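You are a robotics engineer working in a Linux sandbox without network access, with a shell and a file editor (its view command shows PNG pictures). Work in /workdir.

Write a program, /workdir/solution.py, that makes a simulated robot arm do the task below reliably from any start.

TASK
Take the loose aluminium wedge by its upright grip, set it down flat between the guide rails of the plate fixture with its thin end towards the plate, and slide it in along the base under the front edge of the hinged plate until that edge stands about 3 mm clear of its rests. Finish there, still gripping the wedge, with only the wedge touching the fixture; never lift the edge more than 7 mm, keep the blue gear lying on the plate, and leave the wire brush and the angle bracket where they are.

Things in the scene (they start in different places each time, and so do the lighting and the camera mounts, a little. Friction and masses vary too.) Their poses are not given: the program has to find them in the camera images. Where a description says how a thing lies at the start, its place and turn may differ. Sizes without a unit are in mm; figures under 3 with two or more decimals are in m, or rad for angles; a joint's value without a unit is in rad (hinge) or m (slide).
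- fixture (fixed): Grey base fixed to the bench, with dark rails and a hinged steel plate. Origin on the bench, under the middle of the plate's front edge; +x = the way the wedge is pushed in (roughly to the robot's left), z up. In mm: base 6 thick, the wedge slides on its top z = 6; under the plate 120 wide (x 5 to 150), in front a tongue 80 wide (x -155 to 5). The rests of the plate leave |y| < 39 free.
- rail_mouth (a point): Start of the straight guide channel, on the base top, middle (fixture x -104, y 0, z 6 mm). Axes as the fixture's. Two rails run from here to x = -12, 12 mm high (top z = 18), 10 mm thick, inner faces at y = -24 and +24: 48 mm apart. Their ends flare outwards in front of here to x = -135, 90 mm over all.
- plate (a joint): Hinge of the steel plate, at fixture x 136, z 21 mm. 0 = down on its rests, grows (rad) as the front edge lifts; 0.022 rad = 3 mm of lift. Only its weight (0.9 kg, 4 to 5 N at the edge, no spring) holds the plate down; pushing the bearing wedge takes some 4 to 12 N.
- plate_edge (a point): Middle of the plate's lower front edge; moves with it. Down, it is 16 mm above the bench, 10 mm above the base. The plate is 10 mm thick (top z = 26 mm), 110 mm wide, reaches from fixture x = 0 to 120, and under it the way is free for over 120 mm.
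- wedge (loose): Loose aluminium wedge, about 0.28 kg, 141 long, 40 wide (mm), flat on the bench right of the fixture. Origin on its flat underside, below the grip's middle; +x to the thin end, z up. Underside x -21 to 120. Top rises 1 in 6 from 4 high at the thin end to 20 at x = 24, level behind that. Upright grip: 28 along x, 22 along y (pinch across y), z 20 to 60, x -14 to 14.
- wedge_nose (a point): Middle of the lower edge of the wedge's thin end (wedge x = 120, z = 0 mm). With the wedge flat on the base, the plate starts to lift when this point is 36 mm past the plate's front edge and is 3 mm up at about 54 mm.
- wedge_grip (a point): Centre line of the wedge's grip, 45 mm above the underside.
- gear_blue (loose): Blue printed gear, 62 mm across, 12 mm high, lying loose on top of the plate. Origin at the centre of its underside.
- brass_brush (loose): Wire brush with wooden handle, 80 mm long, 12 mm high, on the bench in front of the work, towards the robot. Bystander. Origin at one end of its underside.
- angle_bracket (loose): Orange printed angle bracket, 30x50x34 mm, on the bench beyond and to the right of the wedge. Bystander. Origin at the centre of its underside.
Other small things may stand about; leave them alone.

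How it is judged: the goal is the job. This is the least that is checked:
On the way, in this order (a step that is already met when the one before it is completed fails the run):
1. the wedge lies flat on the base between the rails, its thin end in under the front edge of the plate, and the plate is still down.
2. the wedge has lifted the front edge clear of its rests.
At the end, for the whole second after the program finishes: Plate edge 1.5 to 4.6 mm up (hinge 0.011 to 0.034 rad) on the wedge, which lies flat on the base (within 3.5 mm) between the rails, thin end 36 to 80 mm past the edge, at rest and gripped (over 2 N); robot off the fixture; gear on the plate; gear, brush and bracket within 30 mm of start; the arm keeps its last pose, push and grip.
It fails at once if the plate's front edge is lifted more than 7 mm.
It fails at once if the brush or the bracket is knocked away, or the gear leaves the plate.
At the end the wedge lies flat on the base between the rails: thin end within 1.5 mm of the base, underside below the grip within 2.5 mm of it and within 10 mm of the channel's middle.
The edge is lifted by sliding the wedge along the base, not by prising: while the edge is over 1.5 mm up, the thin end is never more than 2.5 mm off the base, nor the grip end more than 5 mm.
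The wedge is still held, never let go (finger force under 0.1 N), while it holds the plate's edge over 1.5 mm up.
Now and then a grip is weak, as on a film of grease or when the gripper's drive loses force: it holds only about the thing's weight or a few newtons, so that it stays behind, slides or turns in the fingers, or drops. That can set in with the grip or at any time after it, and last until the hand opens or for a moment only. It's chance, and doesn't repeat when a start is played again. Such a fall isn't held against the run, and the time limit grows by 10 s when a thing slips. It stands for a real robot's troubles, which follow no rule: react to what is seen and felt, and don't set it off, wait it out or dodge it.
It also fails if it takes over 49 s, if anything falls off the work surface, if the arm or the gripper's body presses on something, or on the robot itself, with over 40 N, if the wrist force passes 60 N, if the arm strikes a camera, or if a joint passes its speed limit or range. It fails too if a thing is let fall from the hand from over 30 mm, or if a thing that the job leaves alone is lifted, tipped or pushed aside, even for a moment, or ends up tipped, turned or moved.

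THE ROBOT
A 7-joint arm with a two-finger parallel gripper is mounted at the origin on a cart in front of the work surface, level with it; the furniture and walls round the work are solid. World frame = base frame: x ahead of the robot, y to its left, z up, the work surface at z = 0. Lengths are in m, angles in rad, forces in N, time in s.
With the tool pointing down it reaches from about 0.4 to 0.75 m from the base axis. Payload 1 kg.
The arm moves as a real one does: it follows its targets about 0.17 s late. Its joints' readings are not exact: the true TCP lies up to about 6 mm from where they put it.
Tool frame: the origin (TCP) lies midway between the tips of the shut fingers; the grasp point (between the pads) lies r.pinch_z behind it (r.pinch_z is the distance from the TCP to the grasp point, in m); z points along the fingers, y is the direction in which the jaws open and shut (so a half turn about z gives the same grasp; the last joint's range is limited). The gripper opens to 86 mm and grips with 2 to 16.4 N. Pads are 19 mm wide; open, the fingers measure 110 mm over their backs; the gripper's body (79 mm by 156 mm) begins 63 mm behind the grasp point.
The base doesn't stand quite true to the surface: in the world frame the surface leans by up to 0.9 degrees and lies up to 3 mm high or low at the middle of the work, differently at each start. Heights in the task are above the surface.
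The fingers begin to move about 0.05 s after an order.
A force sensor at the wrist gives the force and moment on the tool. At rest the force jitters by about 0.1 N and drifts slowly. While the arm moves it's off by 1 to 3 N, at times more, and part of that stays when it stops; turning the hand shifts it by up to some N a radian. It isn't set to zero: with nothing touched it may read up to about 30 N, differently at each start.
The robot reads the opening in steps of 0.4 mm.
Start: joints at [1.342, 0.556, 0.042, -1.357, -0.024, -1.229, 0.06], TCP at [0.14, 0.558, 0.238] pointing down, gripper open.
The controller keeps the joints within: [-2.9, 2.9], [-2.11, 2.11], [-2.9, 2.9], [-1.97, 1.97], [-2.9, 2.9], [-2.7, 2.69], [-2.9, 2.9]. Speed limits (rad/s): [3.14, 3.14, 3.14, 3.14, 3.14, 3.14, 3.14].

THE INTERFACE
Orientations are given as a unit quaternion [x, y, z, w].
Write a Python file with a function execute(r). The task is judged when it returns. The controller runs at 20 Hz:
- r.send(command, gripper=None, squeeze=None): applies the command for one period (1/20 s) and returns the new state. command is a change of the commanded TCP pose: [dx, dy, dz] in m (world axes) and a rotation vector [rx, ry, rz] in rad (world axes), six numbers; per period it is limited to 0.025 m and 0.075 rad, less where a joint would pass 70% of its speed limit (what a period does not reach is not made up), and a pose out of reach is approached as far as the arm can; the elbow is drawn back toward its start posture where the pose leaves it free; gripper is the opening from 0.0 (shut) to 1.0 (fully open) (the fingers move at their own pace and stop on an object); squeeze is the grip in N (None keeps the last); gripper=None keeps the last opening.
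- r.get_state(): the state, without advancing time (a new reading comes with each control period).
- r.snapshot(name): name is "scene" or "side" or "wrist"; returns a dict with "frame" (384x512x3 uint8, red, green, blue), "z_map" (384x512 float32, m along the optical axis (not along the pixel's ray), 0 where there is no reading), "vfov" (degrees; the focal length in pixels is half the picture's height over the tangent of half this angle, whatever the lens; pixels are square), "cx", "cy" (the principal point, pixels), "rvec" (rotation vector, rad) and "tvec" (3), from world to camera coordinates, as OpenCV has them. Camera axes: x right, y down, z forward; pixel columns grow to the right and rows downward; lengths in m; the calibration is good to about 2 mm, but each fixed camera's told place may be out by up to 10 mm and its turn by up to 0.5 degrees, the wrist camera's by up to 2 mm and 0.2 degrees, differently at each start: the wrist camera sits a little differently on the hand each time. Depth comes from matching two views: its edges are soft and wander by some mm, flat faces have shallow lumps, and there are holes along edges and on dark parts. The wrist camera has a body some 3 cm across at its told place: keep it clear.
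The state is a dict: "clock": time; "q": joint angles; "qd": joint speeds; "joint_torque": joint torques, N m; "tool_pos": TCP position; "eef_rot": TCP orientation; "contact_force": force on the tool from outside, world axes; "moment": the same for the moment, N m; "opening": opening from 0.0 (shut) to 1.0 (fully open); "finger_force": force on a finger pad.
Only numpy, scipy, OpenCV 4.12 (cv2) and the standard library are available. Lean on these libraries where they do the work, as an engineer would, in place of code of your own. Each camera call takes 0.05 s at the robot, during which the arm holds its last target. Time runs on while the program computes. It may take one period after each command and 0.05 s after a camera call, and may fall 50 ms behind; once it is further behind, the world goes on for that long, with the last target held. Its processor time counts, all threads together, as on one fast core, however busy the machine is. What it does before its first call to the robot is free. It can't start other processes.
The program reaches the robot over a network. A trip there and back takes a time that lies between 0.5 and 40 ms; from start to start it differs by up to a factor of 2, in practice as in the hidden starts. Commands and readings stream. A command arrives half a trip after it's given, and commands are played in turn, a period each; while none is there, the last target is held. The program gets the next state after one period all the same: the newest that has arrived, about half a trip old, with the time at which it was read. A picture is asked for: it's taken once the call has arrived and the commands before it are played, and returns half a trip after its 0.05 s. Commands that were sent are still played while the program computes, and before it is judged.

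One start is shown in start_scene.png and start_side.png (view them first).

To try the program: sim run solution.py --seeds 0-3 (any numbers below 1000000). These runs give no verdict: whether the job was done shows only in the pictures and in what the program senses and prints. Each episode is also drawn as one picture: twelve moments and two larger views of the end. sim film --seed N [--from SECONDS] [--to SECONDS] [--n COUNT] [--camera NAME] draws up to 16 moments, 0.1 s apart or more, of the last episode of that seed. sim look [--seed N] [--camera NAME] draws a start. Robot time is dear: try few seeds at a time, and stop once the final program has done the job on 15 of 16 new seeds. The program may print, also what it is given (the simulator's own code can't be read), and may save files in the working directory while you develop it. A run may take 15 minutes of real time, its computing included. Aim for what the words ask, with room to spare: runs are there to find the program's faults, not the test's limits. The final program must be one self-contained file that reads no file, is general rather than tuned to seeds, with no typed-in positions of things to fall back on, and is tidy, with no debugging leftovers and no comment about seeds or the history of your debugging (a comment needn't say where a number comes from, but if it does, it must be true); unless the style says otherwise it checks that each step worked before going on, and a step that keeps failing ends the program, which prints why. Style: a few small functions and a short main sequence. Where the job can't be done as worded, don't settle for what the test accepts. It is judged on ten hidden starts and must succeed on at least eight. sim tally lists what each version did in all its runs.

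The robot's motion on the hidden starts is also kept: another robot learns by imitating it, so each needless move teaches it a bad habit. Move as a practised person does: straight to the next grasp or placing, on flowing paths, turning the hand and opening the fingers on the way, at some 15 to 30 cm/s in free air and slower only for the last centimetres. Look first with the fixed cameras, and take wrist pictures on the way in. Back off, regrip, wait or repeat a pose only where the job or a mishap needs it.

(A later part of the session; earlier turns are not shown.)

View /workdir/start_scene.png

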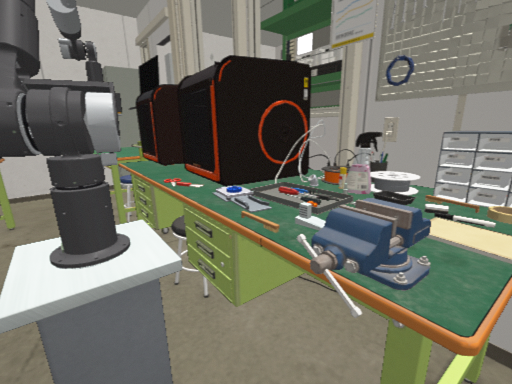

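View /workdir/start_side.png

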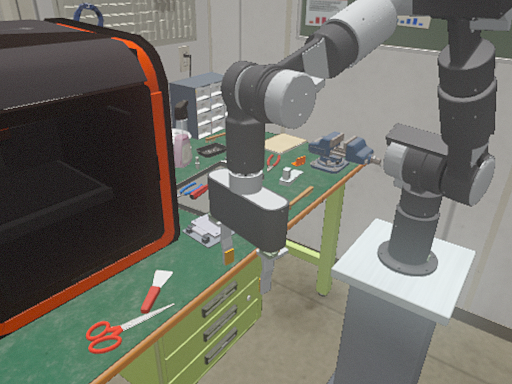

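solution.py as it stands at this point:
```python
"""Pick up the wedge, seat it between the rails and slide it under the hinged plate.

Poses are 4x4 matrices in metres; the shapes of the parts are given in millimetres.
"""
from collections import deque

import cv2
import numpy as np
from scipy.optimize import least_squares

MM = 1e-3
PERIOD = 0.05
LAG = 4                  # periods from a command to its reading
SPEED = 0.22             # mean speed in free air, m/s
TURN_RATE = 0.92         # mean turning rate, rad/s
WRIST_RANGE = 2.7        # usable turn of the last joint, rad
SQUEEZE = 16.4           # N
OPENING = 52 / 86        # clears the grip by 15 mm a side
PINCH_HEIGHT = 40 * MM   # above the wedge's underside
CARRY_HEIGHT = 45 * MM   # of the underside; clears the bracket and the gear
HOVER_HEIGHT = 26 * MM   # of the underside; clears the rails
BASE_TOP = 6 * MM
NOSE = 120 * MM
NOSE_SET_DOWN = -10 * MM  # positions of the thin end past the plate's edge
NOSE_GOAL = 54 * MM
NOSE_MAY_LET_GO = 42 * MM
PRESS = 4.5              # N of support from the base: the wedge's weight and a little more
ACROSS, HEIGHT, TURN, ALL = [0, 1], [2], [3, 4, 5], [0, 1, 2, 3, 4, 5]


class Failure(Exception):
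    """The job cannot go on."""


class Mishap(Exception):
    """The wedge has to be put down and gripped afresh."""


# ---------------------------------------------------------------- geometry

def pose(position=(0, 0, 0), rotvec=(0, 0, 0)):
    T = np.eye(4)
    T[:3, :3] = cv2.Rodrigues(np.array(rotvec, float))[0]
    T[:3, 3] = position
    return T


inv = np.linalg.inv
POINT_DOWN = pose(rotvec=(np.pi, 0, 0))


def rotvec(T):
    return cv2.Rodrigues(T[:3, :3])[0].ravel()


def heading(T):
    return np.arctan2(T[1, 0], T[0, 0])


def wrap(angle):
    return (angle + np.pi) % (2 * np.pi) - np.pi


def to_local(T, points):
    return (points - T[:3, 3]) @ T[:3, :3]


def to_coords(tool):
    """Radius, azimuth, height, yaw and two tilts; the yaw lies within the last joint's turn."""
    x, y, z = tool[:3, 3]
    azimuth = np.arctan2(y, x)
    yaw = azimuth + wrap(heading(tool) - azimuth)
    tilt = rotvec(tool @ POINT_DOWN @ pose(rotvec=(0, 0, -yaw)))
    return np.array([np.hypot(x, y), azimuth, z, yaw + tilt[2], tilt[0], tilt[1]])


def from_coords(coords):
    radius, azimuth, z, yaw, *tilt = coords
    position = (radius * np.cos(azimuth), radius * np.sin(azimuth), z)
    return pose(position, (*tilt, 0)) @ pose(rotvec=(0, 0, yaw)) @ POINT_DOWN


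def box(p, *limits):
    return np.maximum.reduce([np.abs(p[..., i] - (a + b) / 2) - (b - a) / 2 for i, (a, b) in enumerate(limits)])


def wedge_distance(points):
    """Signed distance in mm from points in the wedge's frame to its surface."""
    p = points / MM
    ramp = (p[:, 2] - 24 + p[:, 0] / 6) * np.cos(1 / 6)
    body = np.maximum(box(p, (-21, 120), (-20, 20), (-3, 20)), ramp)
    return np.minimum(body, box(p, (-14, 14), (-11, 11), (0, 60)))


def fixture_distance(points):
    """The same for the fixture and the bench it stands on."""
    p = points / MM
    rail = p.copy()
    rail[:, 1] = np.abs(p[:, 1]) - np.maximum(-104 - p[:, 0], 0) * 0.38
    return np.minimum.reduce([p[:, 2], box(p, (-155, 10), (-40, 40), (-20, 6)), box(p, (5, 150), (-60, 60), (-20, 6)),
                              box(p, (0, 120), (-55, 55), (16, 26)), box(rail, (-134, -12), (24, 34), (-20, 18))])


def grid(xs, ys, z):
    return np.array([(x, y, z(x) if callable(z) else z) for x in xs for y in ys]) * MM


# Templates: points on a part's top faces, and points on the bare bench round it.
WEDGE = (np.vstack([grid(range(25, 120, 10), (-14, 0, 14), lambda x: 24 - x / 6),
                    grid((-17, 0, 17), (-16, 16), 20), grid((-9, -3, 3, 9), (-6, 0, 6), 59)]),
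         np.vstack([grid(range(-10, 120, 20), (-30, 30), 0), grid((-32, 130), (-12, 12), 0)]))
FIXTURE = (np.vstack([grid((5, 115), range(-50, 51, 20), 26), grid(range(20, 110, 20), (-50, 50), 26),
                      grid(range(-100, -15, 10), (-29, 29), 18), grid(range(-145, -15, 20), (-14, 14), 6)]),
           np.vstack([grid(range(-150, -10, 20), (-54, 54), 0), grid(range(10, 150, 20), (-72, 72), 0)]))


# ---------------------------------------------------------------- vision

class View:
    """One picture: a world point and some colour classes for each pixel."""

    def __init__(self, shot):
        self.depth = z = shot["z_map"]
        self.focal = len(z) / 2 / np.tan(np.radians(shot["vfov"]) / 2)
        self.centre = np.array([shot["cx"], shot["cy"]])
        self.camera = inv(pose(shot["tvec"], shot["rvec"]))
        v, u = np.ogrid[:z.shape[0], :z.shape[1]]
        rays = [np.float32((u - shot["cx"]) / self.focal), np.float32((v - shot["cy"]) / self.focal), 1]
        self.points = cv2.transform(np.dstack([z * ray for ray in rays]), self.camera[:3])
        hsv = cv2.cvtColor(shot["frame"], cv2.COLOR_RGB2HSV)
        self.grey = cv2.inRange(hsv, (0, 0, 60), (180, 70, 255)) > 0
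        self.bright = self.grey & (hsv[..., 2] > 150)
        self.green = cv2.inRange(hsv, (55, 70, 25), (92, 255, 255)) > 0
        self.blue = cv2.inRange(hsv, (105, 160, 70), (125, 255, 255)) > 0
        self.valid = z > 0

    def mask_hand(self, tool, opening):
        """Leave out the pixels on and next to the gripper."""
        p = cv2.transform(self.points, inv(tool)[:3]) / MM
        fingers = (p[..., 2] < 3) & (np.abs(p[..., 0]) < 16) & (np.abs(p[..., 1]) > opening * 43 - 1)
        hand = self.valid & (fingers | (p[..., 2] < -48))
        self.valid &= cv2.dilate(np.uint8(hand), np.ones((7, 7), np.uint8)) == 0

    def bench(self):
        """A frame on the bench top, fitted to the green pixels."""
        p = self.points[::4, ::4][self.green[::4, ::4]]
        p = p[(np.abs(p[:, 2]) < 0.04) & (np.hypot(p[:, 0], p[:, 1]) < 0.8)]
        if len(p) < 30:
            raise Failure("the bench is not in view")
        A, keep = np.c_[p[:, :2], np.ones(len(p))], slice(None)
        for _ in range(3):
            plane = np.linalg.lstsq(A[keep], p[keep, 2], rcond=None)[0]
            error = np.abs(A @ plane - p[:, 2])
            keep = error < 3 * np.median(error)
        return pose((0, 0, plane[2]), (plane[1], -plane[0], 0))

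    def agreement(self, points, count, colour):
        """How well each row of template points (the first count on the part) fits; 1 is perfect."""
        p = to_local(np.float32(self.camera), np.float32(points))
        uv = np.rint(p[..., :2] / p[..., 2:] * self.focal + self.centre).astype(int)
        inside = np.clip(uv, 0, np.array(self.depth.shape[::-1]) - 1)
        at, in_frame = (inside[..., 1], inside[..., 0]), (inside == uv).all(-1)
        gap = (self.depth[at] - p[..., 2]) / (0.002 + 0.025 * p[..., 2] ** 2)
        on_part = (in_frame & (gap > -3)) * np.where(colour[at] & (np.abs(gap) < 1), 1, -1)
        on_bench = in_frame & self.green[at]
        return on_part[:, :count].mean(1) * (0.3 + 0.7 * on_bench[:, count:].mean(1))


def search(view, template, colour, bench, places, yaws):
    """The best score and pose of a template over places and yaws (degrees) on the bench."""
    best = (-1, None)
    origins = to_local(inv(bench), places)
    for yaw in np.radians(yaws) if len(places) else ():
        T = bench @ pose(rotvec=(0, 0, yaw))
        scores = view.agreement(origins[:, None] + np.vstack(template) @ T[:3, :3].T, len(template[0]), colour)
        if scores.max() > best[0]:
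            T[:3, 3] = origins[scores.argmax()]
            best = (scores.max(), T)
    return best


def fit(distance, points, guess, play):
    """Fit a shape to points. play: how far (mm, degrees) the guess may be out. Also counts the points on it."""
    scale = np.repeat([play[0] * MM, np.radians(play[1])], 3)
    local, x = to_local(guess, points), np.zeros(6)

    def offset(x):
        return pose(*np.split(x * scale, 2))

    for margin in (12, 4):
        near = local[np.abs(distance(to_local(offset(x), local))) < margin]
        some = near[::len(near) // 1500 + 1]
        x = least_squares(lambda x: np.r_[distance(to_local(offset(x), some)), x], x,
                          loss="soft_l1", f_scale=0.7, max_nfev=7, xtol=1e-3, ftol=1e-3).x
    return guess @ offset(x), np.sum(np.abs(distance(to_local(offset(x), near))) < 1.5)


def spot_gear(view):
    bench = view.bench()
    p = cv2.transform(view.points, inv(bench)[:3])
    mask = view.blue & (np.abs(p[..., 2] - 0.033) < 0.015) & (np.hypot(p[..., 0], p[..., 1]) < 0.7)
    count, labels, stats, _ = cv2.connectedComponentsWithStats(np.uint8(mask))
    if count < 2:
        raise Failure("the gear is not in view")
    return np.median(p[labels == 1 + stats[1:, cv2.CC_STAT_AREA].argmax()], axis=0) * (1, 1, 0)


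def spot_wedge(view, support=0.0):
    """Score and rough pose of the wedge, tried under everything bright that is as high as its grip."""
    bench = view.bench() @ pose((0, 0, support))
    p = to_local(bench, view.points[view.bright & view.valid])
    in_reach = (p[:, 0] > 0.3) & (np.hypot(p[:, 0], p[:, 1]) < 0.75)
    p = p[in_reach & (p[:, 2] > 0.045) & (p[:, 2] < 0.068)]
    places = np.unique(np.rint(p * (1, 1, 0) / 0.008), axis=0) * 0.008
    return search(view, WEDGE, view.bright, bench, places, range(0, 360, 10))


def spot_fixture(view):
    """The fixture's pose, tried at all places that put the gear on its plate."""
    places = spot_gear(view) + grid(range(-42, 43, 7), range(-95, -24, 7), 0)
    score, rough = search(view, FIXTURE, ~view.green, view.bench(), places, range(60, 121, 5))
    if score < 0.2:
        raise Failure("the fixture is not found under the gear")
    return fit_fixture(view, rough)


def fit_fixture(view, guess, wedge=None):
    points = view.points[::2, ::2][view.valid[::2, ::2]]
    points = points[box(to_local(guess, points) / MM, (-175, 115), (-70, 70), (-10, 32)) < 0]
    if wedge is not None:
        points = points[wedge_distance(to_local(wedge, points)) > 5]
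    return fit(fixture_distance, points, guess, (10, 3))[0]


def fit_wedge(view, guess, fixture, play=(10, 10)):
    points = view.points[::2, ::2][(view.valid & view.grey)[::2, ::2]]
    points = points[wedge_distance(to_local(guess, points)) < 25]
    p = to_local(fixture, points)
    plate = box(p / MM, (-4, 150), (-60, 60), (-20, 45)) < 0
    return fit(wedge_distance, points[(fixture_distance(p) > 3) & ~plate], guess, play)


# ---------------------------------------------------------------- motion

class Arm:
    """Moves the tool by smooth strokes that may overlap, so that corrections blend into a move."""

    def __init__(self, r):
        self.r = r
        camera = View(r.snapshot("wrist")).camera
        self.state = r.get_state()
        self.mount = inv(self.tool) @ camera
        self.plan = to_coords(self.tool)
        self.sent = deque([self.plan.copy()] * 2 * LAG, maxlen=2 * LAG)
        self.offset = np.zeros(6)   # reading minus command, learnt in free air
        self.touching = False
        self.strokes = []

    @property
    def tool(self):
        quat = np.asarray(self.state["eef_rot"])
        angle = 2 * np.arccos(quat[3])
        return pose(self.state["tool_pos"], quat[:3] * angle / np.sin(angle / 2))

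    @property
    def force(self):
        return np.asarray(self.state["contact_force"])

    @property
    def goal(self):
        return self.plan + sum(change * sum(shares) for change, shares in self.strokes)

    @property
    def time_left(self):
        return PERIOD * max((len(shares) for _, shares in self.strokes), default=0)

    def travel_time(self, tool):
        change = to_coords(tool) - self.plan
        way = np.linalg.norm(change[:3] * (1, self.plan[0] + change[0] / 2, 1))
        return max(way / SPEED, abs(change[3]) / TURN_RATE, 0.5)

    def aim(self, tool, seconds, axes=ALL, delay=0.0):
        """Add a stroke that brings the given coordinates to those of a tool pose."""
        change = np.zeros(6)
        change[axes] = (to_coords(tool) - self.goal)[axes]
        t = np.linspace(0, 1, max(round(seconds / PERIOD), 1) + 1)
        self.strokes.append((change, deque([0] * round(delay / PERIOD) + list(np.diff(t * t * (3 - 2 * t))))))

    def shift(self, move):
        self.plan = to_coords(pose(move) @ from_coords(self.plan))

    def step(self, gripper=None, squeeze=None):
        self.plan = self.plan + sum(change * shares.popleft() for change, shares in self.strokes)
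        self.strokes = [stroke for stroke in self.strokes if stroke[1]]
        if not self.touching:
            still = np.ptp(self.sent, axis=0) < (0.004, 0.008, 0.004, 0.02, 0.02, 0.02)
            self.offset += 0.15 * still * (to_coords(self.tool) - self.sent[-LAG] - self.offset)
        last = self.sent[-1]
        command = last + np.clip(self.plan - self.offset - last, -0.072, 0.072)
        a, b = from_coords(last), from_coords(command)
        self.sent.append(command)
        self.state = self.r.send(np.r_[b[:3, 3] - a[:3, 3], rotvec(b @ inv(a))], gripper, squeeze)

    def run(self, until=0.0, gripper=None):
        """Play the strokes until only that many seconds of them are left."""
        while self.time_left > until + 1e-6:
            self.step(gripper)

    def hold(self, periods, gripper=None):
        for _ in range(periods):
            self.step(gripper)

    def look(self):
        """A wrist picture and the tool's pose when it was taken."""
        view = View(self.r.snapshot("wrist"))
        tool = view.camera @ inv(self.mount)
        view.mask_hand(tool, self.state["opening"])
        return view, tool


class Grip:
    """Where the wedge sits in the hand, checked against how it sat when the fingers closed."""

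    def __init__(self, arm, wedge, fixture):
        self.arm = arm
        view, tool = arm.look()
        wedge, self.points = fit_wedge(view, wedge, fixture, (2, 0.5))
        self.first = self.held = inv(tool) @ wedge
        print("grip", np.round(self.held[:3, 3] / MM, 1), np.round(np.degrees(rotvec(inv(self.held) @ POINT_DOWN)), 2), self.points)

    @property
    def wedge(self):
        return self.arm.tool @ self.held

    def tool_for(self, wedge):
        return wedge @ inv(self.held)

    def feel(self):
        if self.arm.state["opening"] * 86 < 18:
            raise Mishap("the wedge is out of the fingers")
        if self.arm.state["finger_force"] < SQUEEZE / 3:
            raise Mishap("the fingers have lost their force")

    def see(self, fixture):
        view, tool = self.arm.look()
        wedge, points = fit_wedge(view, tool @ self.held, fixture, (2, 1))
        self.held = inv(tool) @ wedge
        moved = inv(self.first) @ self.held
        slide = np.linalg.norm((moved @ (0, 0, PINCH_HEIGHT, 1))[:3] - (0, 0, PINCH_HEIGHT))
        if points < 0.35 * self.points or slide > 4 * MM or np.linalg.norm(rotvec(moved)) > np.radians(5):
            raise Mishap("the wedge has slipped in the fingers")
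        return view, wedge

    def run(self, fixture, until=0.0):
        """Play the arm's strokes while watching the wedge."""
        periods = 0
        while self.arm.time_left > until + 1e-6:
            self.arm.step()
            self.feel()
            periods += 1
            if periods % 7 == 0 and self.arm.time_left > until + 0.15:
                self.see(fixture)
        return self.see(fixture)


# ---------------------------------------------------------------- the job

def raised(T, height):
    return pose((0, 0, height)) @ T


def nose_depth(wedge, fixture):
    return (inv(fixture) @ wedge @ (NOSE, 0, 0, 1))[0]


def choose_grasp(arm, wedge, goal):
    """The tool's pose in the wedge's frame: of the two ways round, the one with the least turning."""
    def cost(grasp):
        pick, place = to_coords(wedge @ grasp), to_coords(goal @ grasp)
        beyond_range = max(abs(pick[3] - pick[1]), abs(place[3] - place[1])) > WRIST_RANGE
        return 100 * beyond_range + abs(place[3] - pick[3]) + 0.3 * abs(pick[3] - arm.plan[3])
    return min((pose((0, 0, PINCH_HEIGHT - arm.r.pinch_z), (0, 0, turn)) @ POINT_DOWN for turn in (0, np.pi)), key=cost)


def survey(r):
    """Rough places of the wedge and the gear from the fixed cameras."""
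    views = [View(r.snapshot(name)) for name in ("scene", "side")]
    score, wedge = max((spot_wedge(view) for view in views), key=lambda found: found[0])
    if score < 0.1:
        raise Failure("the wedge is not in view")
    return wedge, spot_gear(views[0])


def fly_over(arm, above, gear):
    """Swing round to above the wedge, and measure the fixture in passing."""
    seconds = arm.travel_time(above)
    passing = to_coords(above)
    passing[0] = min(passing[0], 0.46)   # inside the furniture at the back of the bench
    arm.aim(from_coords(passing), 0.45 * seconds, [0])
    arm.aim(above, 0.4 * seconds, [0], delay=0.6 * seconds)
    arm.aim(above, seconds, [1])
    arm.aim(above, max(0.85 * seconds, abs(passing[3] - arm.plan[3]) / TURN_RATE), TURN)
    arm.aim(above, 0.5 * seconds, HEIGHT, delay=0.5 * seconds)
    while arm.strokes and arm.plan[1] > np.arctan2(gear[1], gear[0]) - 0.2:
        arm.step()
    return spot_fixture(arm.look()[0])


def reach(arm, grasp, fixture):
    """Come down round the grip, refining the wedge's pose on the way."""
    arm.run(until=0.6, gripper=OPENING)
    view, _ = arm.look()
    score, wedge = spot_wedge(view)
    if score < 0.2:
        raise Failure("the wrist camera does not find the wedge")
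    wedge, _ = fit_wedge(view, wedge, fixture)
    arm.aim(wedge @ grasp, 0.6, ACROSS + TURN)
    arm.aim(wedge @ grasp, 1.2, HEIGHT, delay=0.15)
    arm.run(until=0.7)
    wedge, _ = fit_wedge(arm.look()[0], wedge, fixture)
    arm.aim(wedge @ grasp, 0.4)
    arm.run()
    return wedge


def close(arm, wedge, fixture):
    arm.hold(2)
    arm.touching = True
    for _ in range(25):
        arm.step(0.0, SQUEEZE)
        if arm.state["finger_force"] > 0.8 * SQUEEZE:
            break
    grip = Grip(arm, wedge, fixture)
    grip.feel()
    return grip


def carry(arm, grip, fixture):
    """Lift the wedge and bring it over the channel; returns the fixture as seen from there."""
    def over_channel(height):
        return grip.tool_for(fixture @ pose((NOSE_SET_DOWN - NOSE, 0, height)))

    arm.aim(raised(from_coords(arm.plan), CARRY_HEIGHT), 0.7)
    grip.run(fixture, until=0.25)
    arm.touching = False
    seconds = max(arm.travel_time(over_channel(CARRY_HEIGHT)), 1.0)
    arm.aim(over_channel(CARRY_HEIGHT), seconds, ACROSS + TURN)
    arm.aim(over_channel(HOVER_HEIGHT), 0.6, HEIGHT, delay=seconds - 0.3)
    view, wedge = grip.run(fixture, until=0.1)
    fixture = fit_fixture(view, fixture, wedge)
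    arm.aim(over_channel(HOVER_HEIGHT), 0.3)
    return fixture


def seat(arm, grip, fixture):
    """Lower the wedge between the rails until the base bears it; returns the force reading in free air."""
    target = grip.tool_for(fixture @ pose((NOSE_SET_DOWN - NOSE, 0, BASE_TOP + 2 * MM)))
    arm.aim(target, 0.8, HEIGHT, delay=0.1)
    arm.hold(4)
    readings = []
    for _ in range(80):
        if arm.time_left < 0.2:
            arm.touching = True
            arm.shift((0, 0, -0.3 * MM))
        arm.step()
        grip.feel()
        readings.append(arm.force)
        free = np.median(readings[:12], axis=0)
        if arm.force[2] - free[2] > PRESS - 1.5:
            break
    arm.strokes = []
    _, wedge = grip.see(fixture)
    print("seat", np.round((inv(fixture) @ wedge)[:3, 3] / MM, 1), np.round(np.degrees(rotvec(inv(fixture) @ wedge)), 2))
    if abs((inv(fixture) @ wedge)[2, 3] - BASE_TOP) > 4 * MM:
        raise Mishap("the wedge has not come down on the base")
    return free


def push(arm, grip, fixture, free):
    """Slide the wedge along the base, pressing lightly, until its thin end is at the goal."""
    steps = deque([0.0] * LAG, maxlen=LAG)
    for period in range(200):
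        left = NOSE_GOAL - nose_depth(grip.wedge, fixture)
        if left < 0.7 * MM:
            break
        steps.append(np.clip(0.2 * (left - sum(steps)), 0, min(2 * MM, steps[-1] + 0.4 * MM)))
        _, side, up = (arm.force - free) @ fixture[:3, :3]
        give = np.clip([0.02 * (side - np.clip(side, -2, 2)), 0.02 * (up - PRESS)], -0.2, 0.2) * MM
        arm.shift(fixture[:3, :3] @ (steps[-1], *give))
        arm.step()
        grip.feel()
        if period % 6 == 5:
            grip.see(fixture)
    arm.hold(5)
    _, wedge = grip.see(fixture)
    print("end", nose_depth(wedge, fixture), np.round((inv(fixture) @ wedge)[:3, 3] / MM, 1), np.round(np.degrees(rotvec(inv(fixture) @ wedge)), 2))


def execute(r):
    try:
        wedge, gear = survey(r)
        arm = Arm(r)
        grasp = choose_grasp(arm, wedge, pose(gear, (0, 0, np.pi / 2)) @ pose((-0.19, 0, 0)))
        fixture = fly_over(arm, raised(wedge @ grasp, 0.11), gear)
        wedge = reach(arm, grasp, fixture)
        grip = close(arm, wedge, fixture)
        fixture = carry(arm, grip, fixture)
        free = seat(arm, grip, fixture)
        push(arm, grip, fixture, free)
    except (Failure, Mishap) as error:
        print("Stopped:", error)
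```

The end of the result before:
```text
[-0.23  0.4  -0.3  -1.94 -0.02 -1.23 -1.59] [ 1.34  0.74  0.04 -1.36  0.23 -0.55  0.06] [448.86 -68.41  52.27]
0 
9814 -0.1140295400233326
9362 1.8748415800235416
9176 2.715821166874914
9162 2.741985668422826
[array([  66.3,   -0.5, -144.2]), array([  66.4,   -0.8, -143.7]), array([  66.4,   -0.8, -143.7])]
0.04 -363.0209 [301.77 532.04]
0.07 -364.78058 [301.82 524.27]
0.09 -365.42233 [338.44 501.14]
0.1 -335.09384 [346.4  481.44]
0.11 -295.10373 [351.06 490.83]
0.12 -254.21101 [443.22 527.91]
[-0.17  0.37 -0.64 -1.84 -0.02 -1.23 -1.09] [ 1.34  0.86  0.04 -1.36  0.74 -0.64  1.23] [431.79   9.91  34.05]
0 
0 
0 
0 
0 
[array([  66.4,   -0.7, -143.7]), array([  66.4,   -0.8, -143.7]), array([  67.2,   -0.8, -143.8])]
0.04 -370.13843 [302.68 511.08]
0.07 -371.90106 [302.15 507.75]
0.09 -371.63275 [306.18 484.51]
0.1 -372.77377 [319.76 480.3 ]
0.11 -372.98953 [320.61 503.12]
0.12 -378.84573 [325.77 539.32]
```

```bash
cd /workdir; python3 - <<'E'
s=open('solution.py').read()
head=s[:s.index("# ---------------------------------------------------------------- motion")]
def rep(a,b):
    global head
    assert a in head,a
    head=head.replace(a,b)
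rep(head[head.index("MM = 1e-3"):head.index("class Failure")],'''MM = 1e-3
PERIOD = 0.05
LAG = 4                   # periods from a command to its reading
START_TCP = (0.14, 0.558, 0.238)   # the controller's first target; the arm may sag below it
SPEED = 0.22              # mean speed in free air, m/s
TURN_RATE = 0.92          # mean turning rate, rad/s
PUSH_STEP = 1.8 * MM      # per period
SQUEEZE = 16.4            # N
OPENING = 52 / 86         # clears the grip by 15 mm a side
WEDGE_WEIGHT = 2.8        # N
PRESS = (1.0, 7.0)        # N with which the hand presses the sliding wedge down
PINCH_HEIGHT = 40 * MM    # above the wedge's underside
LOOK_HEIGHT = 110 * MM    # of the hand above its grasp
CARRY_HEIGHT = 45 * MM    # of the underside; clears the bracket and the gear
HOVER_HEIGHT = 26 * MM    # of the underside; clears the rails
BASE_TOP = 6 * MM
NOSE = 120 * MM           # from the grip to the thin end
# Depths of the thin end past the plate's edge. The edge rises 1 in 6 from DEPTH_TOUCH on.
DEPTH_SET_DOWN, DEPTH_TOUCH, DEPTH_MAY_LET_GO, DEPTH_GOAL = np.array([-10, 36, 43, 54]) * MM
# Groups of the hand's coordinates, see to_coords.
RADIUS, AZIMUTH, HEIGHT, TURN = [0], [1], [2], [3, 4, 5]
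SIDEWAYS = RADIUS + AZIMUTH + TURN
# The parts of a pose that a fit may change: x, y, z, roll, pitch, yaw.
FREE, JUST_PINCHED, PINCHED = (1, 1, 1, 1, 1, 1), (1, 1, 1, 0, 1, 0), (1, 0, 1, 0, 1, 0)


''')
rep(head[head.index("    azimuth = np.arctan2(y, x)"):head.index("def from_coords")],'''    azimuth = np.arctan2(y, x)
    tilt = np.cross(tool[:3, 2], (0, 0, 1))
    tilt /= np.sinc(np.arcsin(np.linalg.norm(tilt)) / np.pi)
    yaw = azimuth + wrap(heading(pose(rotvec=-tilt) @ tool) - azimuth)
    return np.array([np.hypot(x, y), azimuth, z, yaw, tilt[0], tilt[1]])


''')
rep("(0.002 + 0.025 * p[..., 2] ** 2)","(0.005 + 0.022 * p[..., 2] ** 2)")
rep('''def fit(distance, points, guess, play):
    """Fit a shape to points. play: how far (mm, degrees) the guess may be out. Also counts the points on it."""
    scale = np.repeat([play[0] * MM, np.radians(play[1])], 3)''','''def fit(distance, points, guess, free=FREE):
    """The pose near a guess that puts a shape on the points, and how many then lie on it."""
    scale = np.repeat([5 * MM, 0.05], 3) * free''')
rep(head[head.index("def spot_wedge"):head.index("def fit_fixture")],'''def spot_wedge(view, support=0.0):
    """Score and rough pose of the wedge, tried under everything bright that is as high as its grip."""
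    bench = view.bench() @ pose((0, 0, support))
    p = to_local(bench, view.points[view.bright & view.valid])
    in_reach = (p[:, 0] > 0.3) & (np.hypot(p[:, 0], p[:, 1]) < 0.75)
    p = p[in_reach & (p[:, 2] > 0.045) & (p[:, 2] < 0.068)]
    places = np.unique(np.rint(p * (1, 1, 0) / 0.008), axis=0) * 0.008
    return search(view, WEDGE, view.bright, bench, places, range(0, 360, 10))


def locate_wedge(view, fixture):
    """The wedge's pose in a wrist picture, on the bench or on the fixture, or None."""
    score, rough = max((spot_wedge(view, support) for support in (0, 12 * MM)), key=lambda found: found[0])
    return fit_wedge(view, rough, fixture)[0] if score > 0.15 else None


def locate_fixture(view, gear):
    """The fixture's pose in a wrist picture, tried at all places that put the gear on its plate, or None."""
    places = gear + grid(range(-48, 49, 8), range(-92, -3, 8), 0)
    score, rough = search(view, FIXTURE, ~view.green, view.bench(), places, range(60, 121, 5))
    return fit_fixture(view, rough) if score > 0.35 else None


''')
rep("guess, (10, 3))[0]","guess)[0]")
rep("play=(10, 10)","free=FREE")
rep("guess, play)\n","guess, free)\n")
head+='''def plate_lift(view, fixture):
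    """How far the plate's edge is up, from the height of its top; None if the hand hides it."""
    p = to_local(fixture, view.points[view.valid & view.grey]) / MM
    p = p[box(p, (5, 30), (-45, 45), (22, 36)) < 0]
    return np.median((p[:, 2] - 26) / (1 - p[:, 0] / 136)) * MM if len(p) > 500 else None


'''
body='''# ---------------------------------------------------------------- motion

class Arm:
    """Moves the tool by smooth strokes that may overlap, so that corrections blend into a move."""

    def __init__(self, r):
        self.r = r
        camera = View(r.snapshot("wrist")).camera
        self.state = r.get_state()
        self.mount = inv(self.tool) @ camera
        self.plan = to_coords(pose(START_TCP, (0, 0, heading(self.tool))) @ POINT_DOWN)
        self.sent = deque([self.plan] * 2 * LAG, maxlen=2 * LAG)
        self.forces = deque([self.force], maxlen=5)
        self.strokes = []

    @property
    def tool(self):
        return pose(self.state["tool_pos"], Rotation.from_quat(self.state["eef_rot"]).as_rotvec())

    @property
    def force(self):
        return np.array(self.state["contact_force"])

    @property
    def time_left(self):
        return PERIOD * max((len(shares) for _, shares in self.strokes), default=0)

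    def travel_time(self, tool):
        change = to_coords(tool) - self.plan
        way = np.hypot(change[0], change[1] * (self.plan[0] + change[0] / 2))
        return max(way / SPEED, np.linalg.norm(change[TURN]) / TURN_RATE, 0.4)

    def aim(self, tool, seconds, axes=SIDEWAYS + HEIGHT, delay=0.0):
        """Add a stroke that brings the given coordinates to those of a tool pose."""
        goal = self.plan + sum(change * sum(shares) for change, shares in self.strokes)
        change = np.zeros(6)
        change[axes] = (to_coords(tool) - goal)[axes]
        t = np.linspace(0, 1, round(seconds / PERIOD) + 1)
        self.strokes.append((change, deque([0] * round(delay / PERIOD) + list(np.diff(t * t * (3 - 2 * t))))))

    def shift(self, move):
        self.plan = to_coords(pose(move) @ from_coords(self.plan))

    def step(self, gripper=None):
        self.plan = self.plan + sum(change * shares.popleft() for change, shares in self.strokes)
        self.strokes = [stroke for stroke in self.strokes if stroke[1]]
        last = self.sent[-1]
        self.sent.append(last + np.clip(self.plan - last, -0.072, 0.072))
        a, b = from_coords(last), from_coords(self.sent[-1])
        self.state = self.r.send(np.r_[b[:3, 3] - a[:3, 3], rotvec(b @ inv(a))], gripper, SQUEEZE)
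        self.forces.append(self.force)

    def run(self, until=0.0, gripper=None):
        """Play the strokes until only that many seconds of them are left."""
        while self.time_left > until + 1e-6:
            self.step(gripper)

    def halt(self, periods, gripper=None):
        self.strokes = []
        for _ in range(periods):
            self.step(gripper)

    def lower(self, height):
        """Go down to a height, or until something bears the load, and lean on it lightly."""
        hanging = np.mean(self.forces, axis=0)
        drop = self.plan[2] - height
        self.aim(raised(from_coords(self.plan), -drop), 0.5 + abs(drop) / 0.05, HEIGHT)
        for _ in range(round(self.time_left / PERIOD) + LAG):
            self.step()
            if self.force[2] - hanging[2] > WEDGE_WEIGHT + 1.5:
                self.strokes = []
                self.plan[2] = self.tool[2, 3] - 1.2 * MM
                break
        return hanging

    def look(self):
        """A wrist picture and the tool's pose when it was taken."""
        view = View(self.r.snapshot("wrist"))
        tool = view.camera @ inv(self.mount)
        view.mask_hand(tool, self.state["opening"])
        return view, tool


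class Grip:
    """Closes the fingers on the wedge and keeps track of how it sits in them."""

    def __init__(self, arm, grasp, fixture):
        self.arm, self.fixture = arm, fixture
        arm.halt(1)
        self.unloaded = np.mean(arm.forces, axis=0)   # force reading of the hand alone
        for _ in range(20):
            arm.step(gripper=0.0)
            if arm.state["finger_force"] > 0.8 * SQUEEZE:
                break
        self.feel()
        view, tool = arm.look()
        wedge, self.points = fit_wedge(view, tool @ inv(grasp), fixture, JUST_PINCHED)
        self.first = self.held = inv(tool) @ wedge   # the wedge in the tool's frame

    def placed(self, tool=None):
        """The wedge in the fixture's frame."""
        return inv(self.fixture) @ (self.arm.tool if tool is None else tool) @ self.held

    def depth(self, tool=None):
        return (self.placed(tool) @ (NOSE, 0, 0, 1))[0]

    def tool_for(self, depth, height):
        """The tool pose that has the wedge level and in line with the channel."""
        return self.fixture @ pose((depth - NOSE, 0, height)) @ inv(self.held)

    def in_channel(self):
        ends = (self.placed() @ [(0, NOSE), (0, 0), (0, 0), (1, 1)])[:3].T / MM
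        return ends[0, 0] > -150 and np.all(box(ends, (-150, 100), (-9, 9), (2, 10)) < 0)

    def feel(self):
        if self.arm.state["opening"] * 86 < 18:
            raise Mishap("the wedge is not between the fingers")
        if self.arm.state["finger_force"] < SQUEEZE / 3:
            raise Mishap("the fingers have lost their force")

    def measure(self):
        """Update the wedge's pose in the hand; tells whether it is still as it was gripped."""
        self.view, tool = self.arm.look()
        wedge, points = fit_wedge(self.view, tool @ self.held, self.fixture, PINCHED)
        self.held = inv(tool) @ wedge
        moved = pose((0, 0, -PINCH_HEIGHT)) @ inv(self.first) @ self.held @ pose((0, 0, PINCH_HEIGHT))
        return points > 0.35 * self.points and np.linalg.norm(moved[:3, 3]) < 4 * MM and abs(rotvec(moved)[1]) < 0.07

    def see(self):
        if not self.measure():
            raise Mishap("the wedge has slipped in the fingers")

    def run(self, until):
        """Play the arm's strokes while watching the wedge, and end with a picture."""
        periods = 0
        while self.arm.time_left > until + 1e-6:
            self.arm.step()
            self.feel()
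            periods += 1
            if periods % 7 == 0 and self.arm.time_left > until + 0.15:
                self.see()
        self.see()


# ---------------------------------------------------------------- the job

def choose_grasp(arm, wedge, fixture, wrist_range):
    """The tool's pose in the wedge's frame: of the two ways round, the one with less turning."""
    def cost(grasp):
        pick, place = to_coords(wedge @ grasp), to_coords(fixture @ pose((-NOSE, 0, 0)) @ grasp)
        beyond_range = abs(pick[3] - pick[1]) > wrist_range
        return 100 * beyond_range + abs(place[3] - pick[3]) + 0.3 * abs(pick[3] - arm.plan[3])
    grasps = [pose((0, 0, PINCH_HEIGHT - arm.r.pinch_z), (0, 0, turn)) @ POINT_DOWN for turn in (0, np.pi)]
    return min(grasps, key=cost)


def survey(r):
    """The wedge's rough pose from the fixed cameras, and the scene camera's view."""
    views = [View(r.snapshot(name)) for name in ("scene", "side")]
    score, wedge = max((spot_wedge(view) for view in views), key=lambda found: found[0])
    if score < 0.1:
        raise Failure("the fixed cameras do not find the wedge")
    return wedge, views[0]


def fly_over(arm, wedge, gear):
    """Swing round towards the wedge, and measure the fixture in passing."""
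    grasp = choose_grasp(arm, wedge, pose(gear, (0, 0, np.pi / 2)), wrist_range=2.5)
    above = raised(wedge @ grasp, LOOK_HEIGHT)
    seconds, passing = arm.travel_time(above), to_coords(above)
    passing[0] = min(passing[0], 0.46)   # keeps the hand clear of the printer
    arm.aim(from_coords(passing), 0.45 * seconds, RADIUS)
    arm.aim(above, 0.4 * seconds, RADIUS, delay=0.6 * seconds)
    arm.aim(above, seconds, AZIMUTH)
    arm.aim(above, max(0.85 * seconds, abs(passing[3] - arm.plan[3]) / TURN_RATE), TURN)
    arm.aim(above, 0.5 * seconds, HEIGHT, delay=0.5 * seconds)
    for past_gear in (0.2, 0.3, 0.4):
        while arm.strokes and arm.plan[1] > np.arctan2(gear[1], gear[0]) - past_gear:
            arm.step()
        fixture = locate_fixture(arm.look()[0], gear)
        if fixture is not None:
            return fixture, grasp
    raise Failure("the wrist camera does not find the fixture")


def find_wedge(arm, grasp, fixture):
    """Find the wedge as the hand arrives above it; failing that, ask the fixed cameras again."""
    arm.run(until=0.6, gripper=OPENING)
    for _ in range(3):
        wedge = locate_wedge(arm.look()[0], fixture)
        if wedge is not None:
            return wedge
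        if not arm.strokes:
            above = raised(survey(arm.r)[0] @ grasp, LOOK_HEIGHT)
            arm.aim(above, arm.travel_time(above) + 0.3)
        arm.run()
    raise Failure("the wrist camera does not find the wedge")


def reach(arm, wedge, grasp, fixture):
    """Come down round the grip, refining the wedge's pose on the way."""
    seconds = arm.travel_time(wedge @ grasp)
    drop = abs(arm.plan[2] - (wedge @ grasp)[2, 3])
    arm.aim(wedge @ grasp, seconds + 0.15, SIDEWAYS)
    arm.aim(wedge @ grasp, 0.4 + drop / 0.15, HEIGHT, delay=seconds - 0.3)
    if drop > 0.05:
        arm.run(until=0.7)
        wedge, _ = fit_wedge(arm.look()[0], wedge, fixture)
        arm.aim(wedge @ grasp, 0.4)
    arm.run()


def carry(arm, grip):
    """Lift the wedge and bring it over the channel, measuring the fixture again on arrival."""
    arm.aim(raised(from_coords(arm.plan), CARRY_HEIGHT), 0.7, HEIGHT)
    grip.run(until=0.25)
    seconds = max(arm.travel_time(grip.tool_for(DEPTH_SET_DOWN, CARRY_HEIGHT)), 1.0)
    arm.aim(grip.tool_for(DEPTH_SET_DOWN, CARRY_HEIGHT), seconds, SIDEWAYS)
    arm.aim(grip.tool_for(DEPTH_SET_DOWN, HOVER_HEIGHT), 0.6, HEIGHT, delay=seconds - 0.3)
    for time_left in (0.5, 0.1):
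        grip.run(until=time_left)
        grip.fixture = fit_fixture(grip.view, grip.fixture, grip.view.camera @ inv(arm.mount) @ grip.held)
        arm.aim(grip.tool_for(DEPTH_SET_DOWN, HOVER_HEIGHT), max(time_left, 0.25))


def seat(arm, grip):
    """Lower the wedge between the rails until the base bears it."""
    arm.run(until=0.15)
    hanging = arm.lower(grip.tool_for(DEPTH_SET_DOWN, BASE_TOP - 1.5 * MM)[2, 3])
    grip.unloaded = hanging + (0, 0, WEDGE_WEIGHT)
    grip.see()
    if not grip.in_channel():
        raise Mishap("the wedge has not come down flat between the rails")


def slide(arm, grip, goal):
    """Slide the wedge along the base, pressing lightly, to a depth or until it slips."""
    arm.aim(grip.tool_for(grip.depth(), BASE_TOP), 0.6, SIDEWAYS)
    axes, stride, steady = grip.fixture[:3, :3], 0.0, True
    for period in range(150):
        left = goal - grip.depth(from_coords(arm.plan))
        if abs(left) < 0.3 * MM or not steady:
            break
        stride = min(PUSH_STEP, stride + 0.4 * MM, np.sqrt(0.25 * MM * abs(left)))
        press = (arm.force - grip.unloaded) @ axes[:, 2]
        give = np.clip(0.02 * (press - np.clip(press, *PRESS)), -0.1, 0.1) * MM
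        arm.shift(axes @ (np.sign(left) * stride, 0, give))
        arm.step()
        if period % 5 == 4:
            steady = grip.measure()
    arm.halt(LAG + 1)
    grip.measure()


def push(arm, grip):
    """Push the wedge in and return the edge's lift. It is never let go while it bears the plate."""
    slide(arm, grip, DEPTH_GOAL)
    if DEPTH_MAY_LET_GO < grip.depth() < DEPTH_GOAL - 5 * MM:
        grip.first = grip.held
        slide(arm, grip, DEPTH_TOUCH)
    if grip.depth() <= DEPTH_MAY_LET_GO:
        raise Mishap("the wedge has stayed behind in the push")
    lift = plate_lift(grip.view, grip.fixture)
    if lift is None:
        lift = (grip.depth() - DEPTH_TOUCH) / 6
    if abs(lift - 3 * MM) > 1.1 * MM or not grip.in_channel() or arm.state["finger_force"] < 2:
        raise Failure(f"the wedge bears the plate {lift / MM:.1f} mm up but is not as it should be; keeping hold of it")
    return lift


def put_down(arm, grasp, fixture):
    """Rest the wedge on whatever lies under it, and open the fingers."""
    arm.halt(2)
    if arm.state["opening"] * 86 > 18:
        underside = to_local(inv(inv(fixture) @ from_coords(arm.plan) @ inv(grasp)), UNDERSIDE) * (1, 1, 0)
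        support = next(h for h in np.array([0, 6, 18, 26]) * MM if fixture_distance(underside + (0, 0, h)).min() > -2)
        height = (fixture @ pose((*underside[0, :2], support)) @ grasp)[2, 3]
        if arm.tool[2, 3] - height > 4 * MM:
            arm.lower(height)
    arm.halt(5, gripper=OPENING)


def find_again(arm, grasp, fixture):
    """The wedge's pose after a mishap; the hand rises to look only if the grip has left its fingers."""
    wedge = locate_wedge(arm.look()[0], fixture)
    if wedge is not None:
        error = inv(wedge @ grasp) @ arm.tool
        if box(error[:3, 3] / MM, (-30, 30), (-8, 8), (-70, 10)) < 0 and np.linalg.norm(rotvec(error)) < 0.2:
            return wedge
    above = from_coords(arm.plan * (1, 1, 0, 1, 0, 0) + (0, 0, LOOK_HEIGHT + PINCH_HEIGHT, 0, 0, 0))
    arm.aim(above, 0.8)
    arm.run()
    return find_wedge(arm, grasp, fixture)


def do_job(r):
    rough, scene = survey(r)
    arm = Arm(r)
    fixture, grasp = fly_over(arm, rough, spot_gear(scene))
    wedge = find_wedge(arm, grasp, fixture)
    for _ in range(5):
        if abs(to_coords(wedge @ grasp)[3] - arm.plan[3]) > 1.2:   # it does not lie as expected
            grasp = choose_grasp(arm, wedge, fixture, wrist_range=2.7)
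        reach(arm, wedge, grasp, fixture)
        try:
            grip = Grip(arm, grasp, fixture)
            if not grip.in_channel():
                carry(arm, grip)
                fixture = grip.fixture
                seat(arm, grip)
            return push(arm, grip)
        except Mishap as mishap:
            print(f"Gripping afresh: {mishap}.")
            put_down(arm, grasp, fixture)
            wedge = find_again(arm, grasp, fixture)
    raise Failure("five grips in a row have not held")


def execute(r):
    try:
        print(f"Done: the plate's edge is {do_job(r) / MM:.1f} mm up.")
    except Failure as failure:
        print(f"Stopped: {failure}.")
'''
rep("from scipy.optimize import least_squares\n","from scipy.optimize import least_squares\nfrom scipy.spatial.transform import Rotation\n")
rep("def rotvec(T):","def raised(T, height):\n    return pose((0, 0, height)) @ T\n\n\ndef rotvec(T):")
rep("# Templates:","UNDERSIDE = grid(range(0, 121, 6), range(-18, 19, 6), 0)\n# Templates:")
open('solution.py','w').write(head+body)
w=open('wrap.txt').read()
w=w.replace("ph=names[names.index('execute')-1]","ph=names[names.index('do_job')-1]")
open('wrap.txt','w').write(w)
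E
cat > t3.py <<'E'
from solution import *
import pickle,glob,time
T=pose((.4,.1,.2),(.35,-.23,0))@pose(rotvec=(0,0,2))@POINT_DOWN
print(to_coords(T),np.abs(from_coords(to_coords(T))-T).max())
for fn in sorted(glob.glob('d/cap*')+glob.glob('d/fly*')):
    o=pickle.load(open(fn,'rb'))
    for n in('scene','side'):
        s,T=spot_wedge(View(o[n]));print(fn,n,round(s,2),np.round(T[:3,3],3),round(np.degrees(heading(T))))
for fn in sorted(glob.glob('d/run*')):
    o=pickle.load(open(fn,'rb')); g=spot_gear(View(o['pics'][0][1])); v=View(o['pics'][3][1]); t=time.process_time()
    F=locate_fixture(v,g); print(F[:3,3],time.process_time()-t,search(v, FIXTURE, ~v.green, v.bench(), g + grid(range(-48, 49, 8), range(-92, -3, 8), 0), range(60, 121, 5))[0])
    for i in (4,5,6,16,18,-1):
        v=View(o['pics'][i][1]);t=time.process_time(); W=locate_wedge(v,F);t=time.process_time()-t; print(i,[round(spot_wedge(v,s)[0],2) for s in(0,.012)],None if W is None else np.round((inv(F)@W)[:3,3]*1000,1),round(t,3))
E
OMP_NUM_THREADS=1 OPENBLAS_NUM_THREADS=1 python3 t3.py
```

```text
[ 0.41231056  0.24497866  0.2         2.          0.35       -0.23      ] 1.1102230246251565e-16
d/cap_1799212872957.pkl scene 0.32 [ 0.432 -0.    -0.   ] -100
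d/cap_1799212872957.pkl side 0.35 [ 0.448  0.008 -0.005] -100
d/cap_1799212872984.pkl scene 0.39 [ 0.408 -0.168 -0.007] -10
d/cap_1799212872984.pkl side 0.51 [ 0.408 -0.16   0.008] -10
d/cap_1799212872992.pkl scene 0.35 [ 0.408 -0.144  0.01 ] 10
d/cap_1799212872992.pkl side 0.51 [ 0.416 -0.112 -0.013] 0
d/cap_1799212873127.pkl scene 0.24 [ 0.536 -0.24  -0.004] -140
d/cap_1799212873127.pkl side 0.6 [ 0.528 -0.232 -0.002] -140
d/fly_1799213052813.pkl scene 0.37 [ 0.392 -0.176 -0.001] 80
d/fly_1799213052813.pkl side 0.52 [ 0.408 -0.16   0.004] 80
d/fly_1799213061191.pkl scene 0.14 [ 0.4   -0.232 -0.003] -20
d/fly_1799213061191.pkl side 0.5 [ 0.408 -0.208  0.001] -40
[4.66139841e-01 6.06068779e-02 3.60894602e-04] 0.023105637999999984 0.8564814814814815
4 [np.float64(0.73), np.float64(-0.05)] [-2.512e+02  1.400e+00  2.000e-01] 0.021
5 [np.float64(0.72), np.float64(-0.05)] [-251.4    2.     0.3] 0.021
6 [np.float64(0.81), np.float64(-0.09)] [-251.2    2.2    0.5] 0.024
16 [np.float64(0.04), np.float64(0.11)] None 0.016
18 [np.float64(0.0), np.float64(0.02)] None 0.016
-1 [np.float64(-0.05), np.float64(-0.08)] None 0.016
[0.44452041 0.14321285 0.00288566] 0.02277525700000005 0.8444444444444443
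4 [np.float64(0.39), np.float64(-0.11)] [-283.1  -75.1   -0.6] 0.022
5 [np.float64(0.86), np.float64(-0.29)] [-284.   -74.9   -1. ] 0.022
6 [np.float64(0.29), np.float64(-0.05)] [-284.7  -75.1   -1.1] 0.028
16 [np.float64(0.03), np.float64(-0.02)] None 0.02
18 [np.float64(0.04), np.float64(-0.01)] None 0.019
-1 [np.float64(0.05), np.float64(0.0)] None 0.021
```

```bash
cd /workdir; python3 - <<'E'
s=open('solution.py').read()
def rep(a,b):
    global s
    assert a in s,a
    s=s.replace(a,b)
rep('''    def agreement(self, points, count, colour):
        """How well each row of template points (the first count on the part) fits; 1 is perfect."""''','''    def agreement(self, points, count, colour):
        """How well each row of template points fits, up to 1. The first count are on the part, the rest round it."""''')
rep("(gap > -3)","(gap > -1.5)")
rep('''        on_bench = in_frame & self.green[at]
        return on_part[:, :count].mean(1) * (0.3 + 0.7 * on_bench[:, count:].mean(1))''','''        on_bench = (in_frame & self.green[at])[:, count:]
        return on_part[:, :count].mean(1) * (0.3 + 0.7 * on_bench.mean(1) if on_bench.size else 1)''')
rep(s[s.index("def spot_wedge"):s.index("def locate_fixture")],'''def spot_wedge(view, template=WEDGE):
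    """Score and rough pose of the wedge, tried under everything bright that could be the top of its grip."""
    bench = view.bench()
    p = to_local(bench, view.points[view.bright & view.valid]) - (0, 0, 60 * MM)
    p = p[(p[:, 0] > 0.3) & (np.hypot(p[:, 0], p[:, 1]) < 0.75) & (p[:, 2] > -15 * MM) & (p[:, 2] < 22 * MM)]
    p[:, 2] = np.maximum(p[:, 2], 0)
    places = np.unique(np.rint(p / (7 * MM)), axis=0) * 7 * MM
    return search(view, template, view.bright, bench, places, range(0, 360, 10))


def locate_wedge(view, fixture):
    """The wedge's pose in a wrist picture, be it on the bench or on the fixture, or None."""
    score, rough = spot_wedge(view, WEDGE[:1])
    return fit_wedge(view, rough, fixture)[0] if score > 0.2 else None


''')
open('solution.py','w').write(s)
E
sed -i 's/\[round(spot_wedge(v,s)\[0\],2) for s in(0,.012)\]/round(spot_wedge(v,WEDGE[:1])[0],2),None if W is None else np.degrees(rotvec(inv(F)@W)).round(1)/; s/for i in (4,5,6,16,18,-1)/for i in (3,4,5,6,16,18,-1)/' t3.py
cat >> t3.py <<'E'
for fn in sorted(glob.glob('d/fly*')):
    o=pickle.load(open(fn,'rb'))
    print([round(float(spot_wedge(View(w),WEDGE[:1])[0]),2) for w,s,p in o['pics']])
E
OMP_NUM_THREADS=1 OPENBLAS_NUM_THREADS=1 python3 t3.py
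```

```text
[ 0.41231056  0.24497866  0.2         2.          0.35       -0.23      ] 1.1102230246251565e-16
d/cap_1799212872957.pkl scene 0.36 [ 0.427 -0.007 -0.001] -100
d/cap_1799212872957.pkl side 0.36 [ 0.448  0.014 -0.005] -100
d/cap_1799212872984.pkl scene 0.47 [ 0.406 -0.175 -0.007] 0
d/cap_1799212872984.pkl side 0.51 [ 0.42  -0.168  0.008] 0
d/cap_1799212872992.pkl scene 0.37 [ 0.413 -0.14   0.01 ] 10
d/cap_1799212872992.pkl side 0.51 [ 0.413 -0.112 -0.013] 10
d/cap_1799212873127.pkl scene 0.23 [ 0.539 -0.238 -0.004] -140
d/cap_1799212873127.pkl side 0.56 [ 0.532 -0.231 -0.002] -140
d/fly_1799213052813.pkl scene 0.44 [ 0.392 -0.175 -0.001] 70
d/fly_1799213052813.pkl side 0.49 [ 0.406 -0.161  0.004] 70
d/fly_1799213061191.pkl scene 0.12 [ 0.399 -0.231 -0.003] -30
d/fly_1799213061191.pkl side 0.52 [ 0.406 -0.203  0.001] -40
[4.66139841e-01 6.06068779e-02 3.60894602e-04] 0.024681308999999985 0.8564814814814815
3 0.96 [  0.5  -0.4 -74.1] [-250.     1.3   -0.3] 0.013
4 0.94 [ -0.1   0.2 -74.3] [-2.512e+02  1.400e+00  2.000e-01] 0.016
5 1.0 [ -0.2   0.3 -74.4] [-251.4    2.     0.3] 0.015
6 0.92 [ -0.2   0.4 -74.7] [-250.8    2.4    0.6] 0.016
16 0.79 [ 0.   0.2 -0.3] [-107.1   -0.2    6.3] 0.02
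18 0.6 [ 0.1  0.1 -1.3] [-84.4   0.9   6.2] 0.018
-1 0.6 [-0.2  0.  -1.2] [-67.6   0.6   6.1] 0.019
[0.44452041 0.14321285 0.00288566] 0.02323688800000001 0.8444444444444443
3 -0.04 None None 0.005
4 0.42 [  0.4   0.3 135.6] [-283.1  -75.1   -0.6] 0.015
5 0.79 [  0.3   0.2 135. ] [-284.   -74.9   -1. ] 0.016
6 0.48 [ 3.00e-01 -1.00e-01  1.34e+02] [-285.   -75.3   -1.1] 0.018
16 0.42 [ 0.3  0.3 -2.3] [-132.9    5.7    5.6] 0.022
18 0.4 [ 0.5  0.3 -0.7] [-124.5    4.4    5.6] 0.022
-1 0.42 [-0.2  0.2 -0.2] [-65.9   5.2   5.6] 0.024
[0.29, -0.15, -0.21, 0.02, 0.52, 0.81, 0.79, 0.81, 0.75, 0.83, 0.83]
[0.15, 0.04, -1.0, -1.0, -1.0, 0.92, 0.85, 0.88, 0.79, 0.73, 0.73]
```

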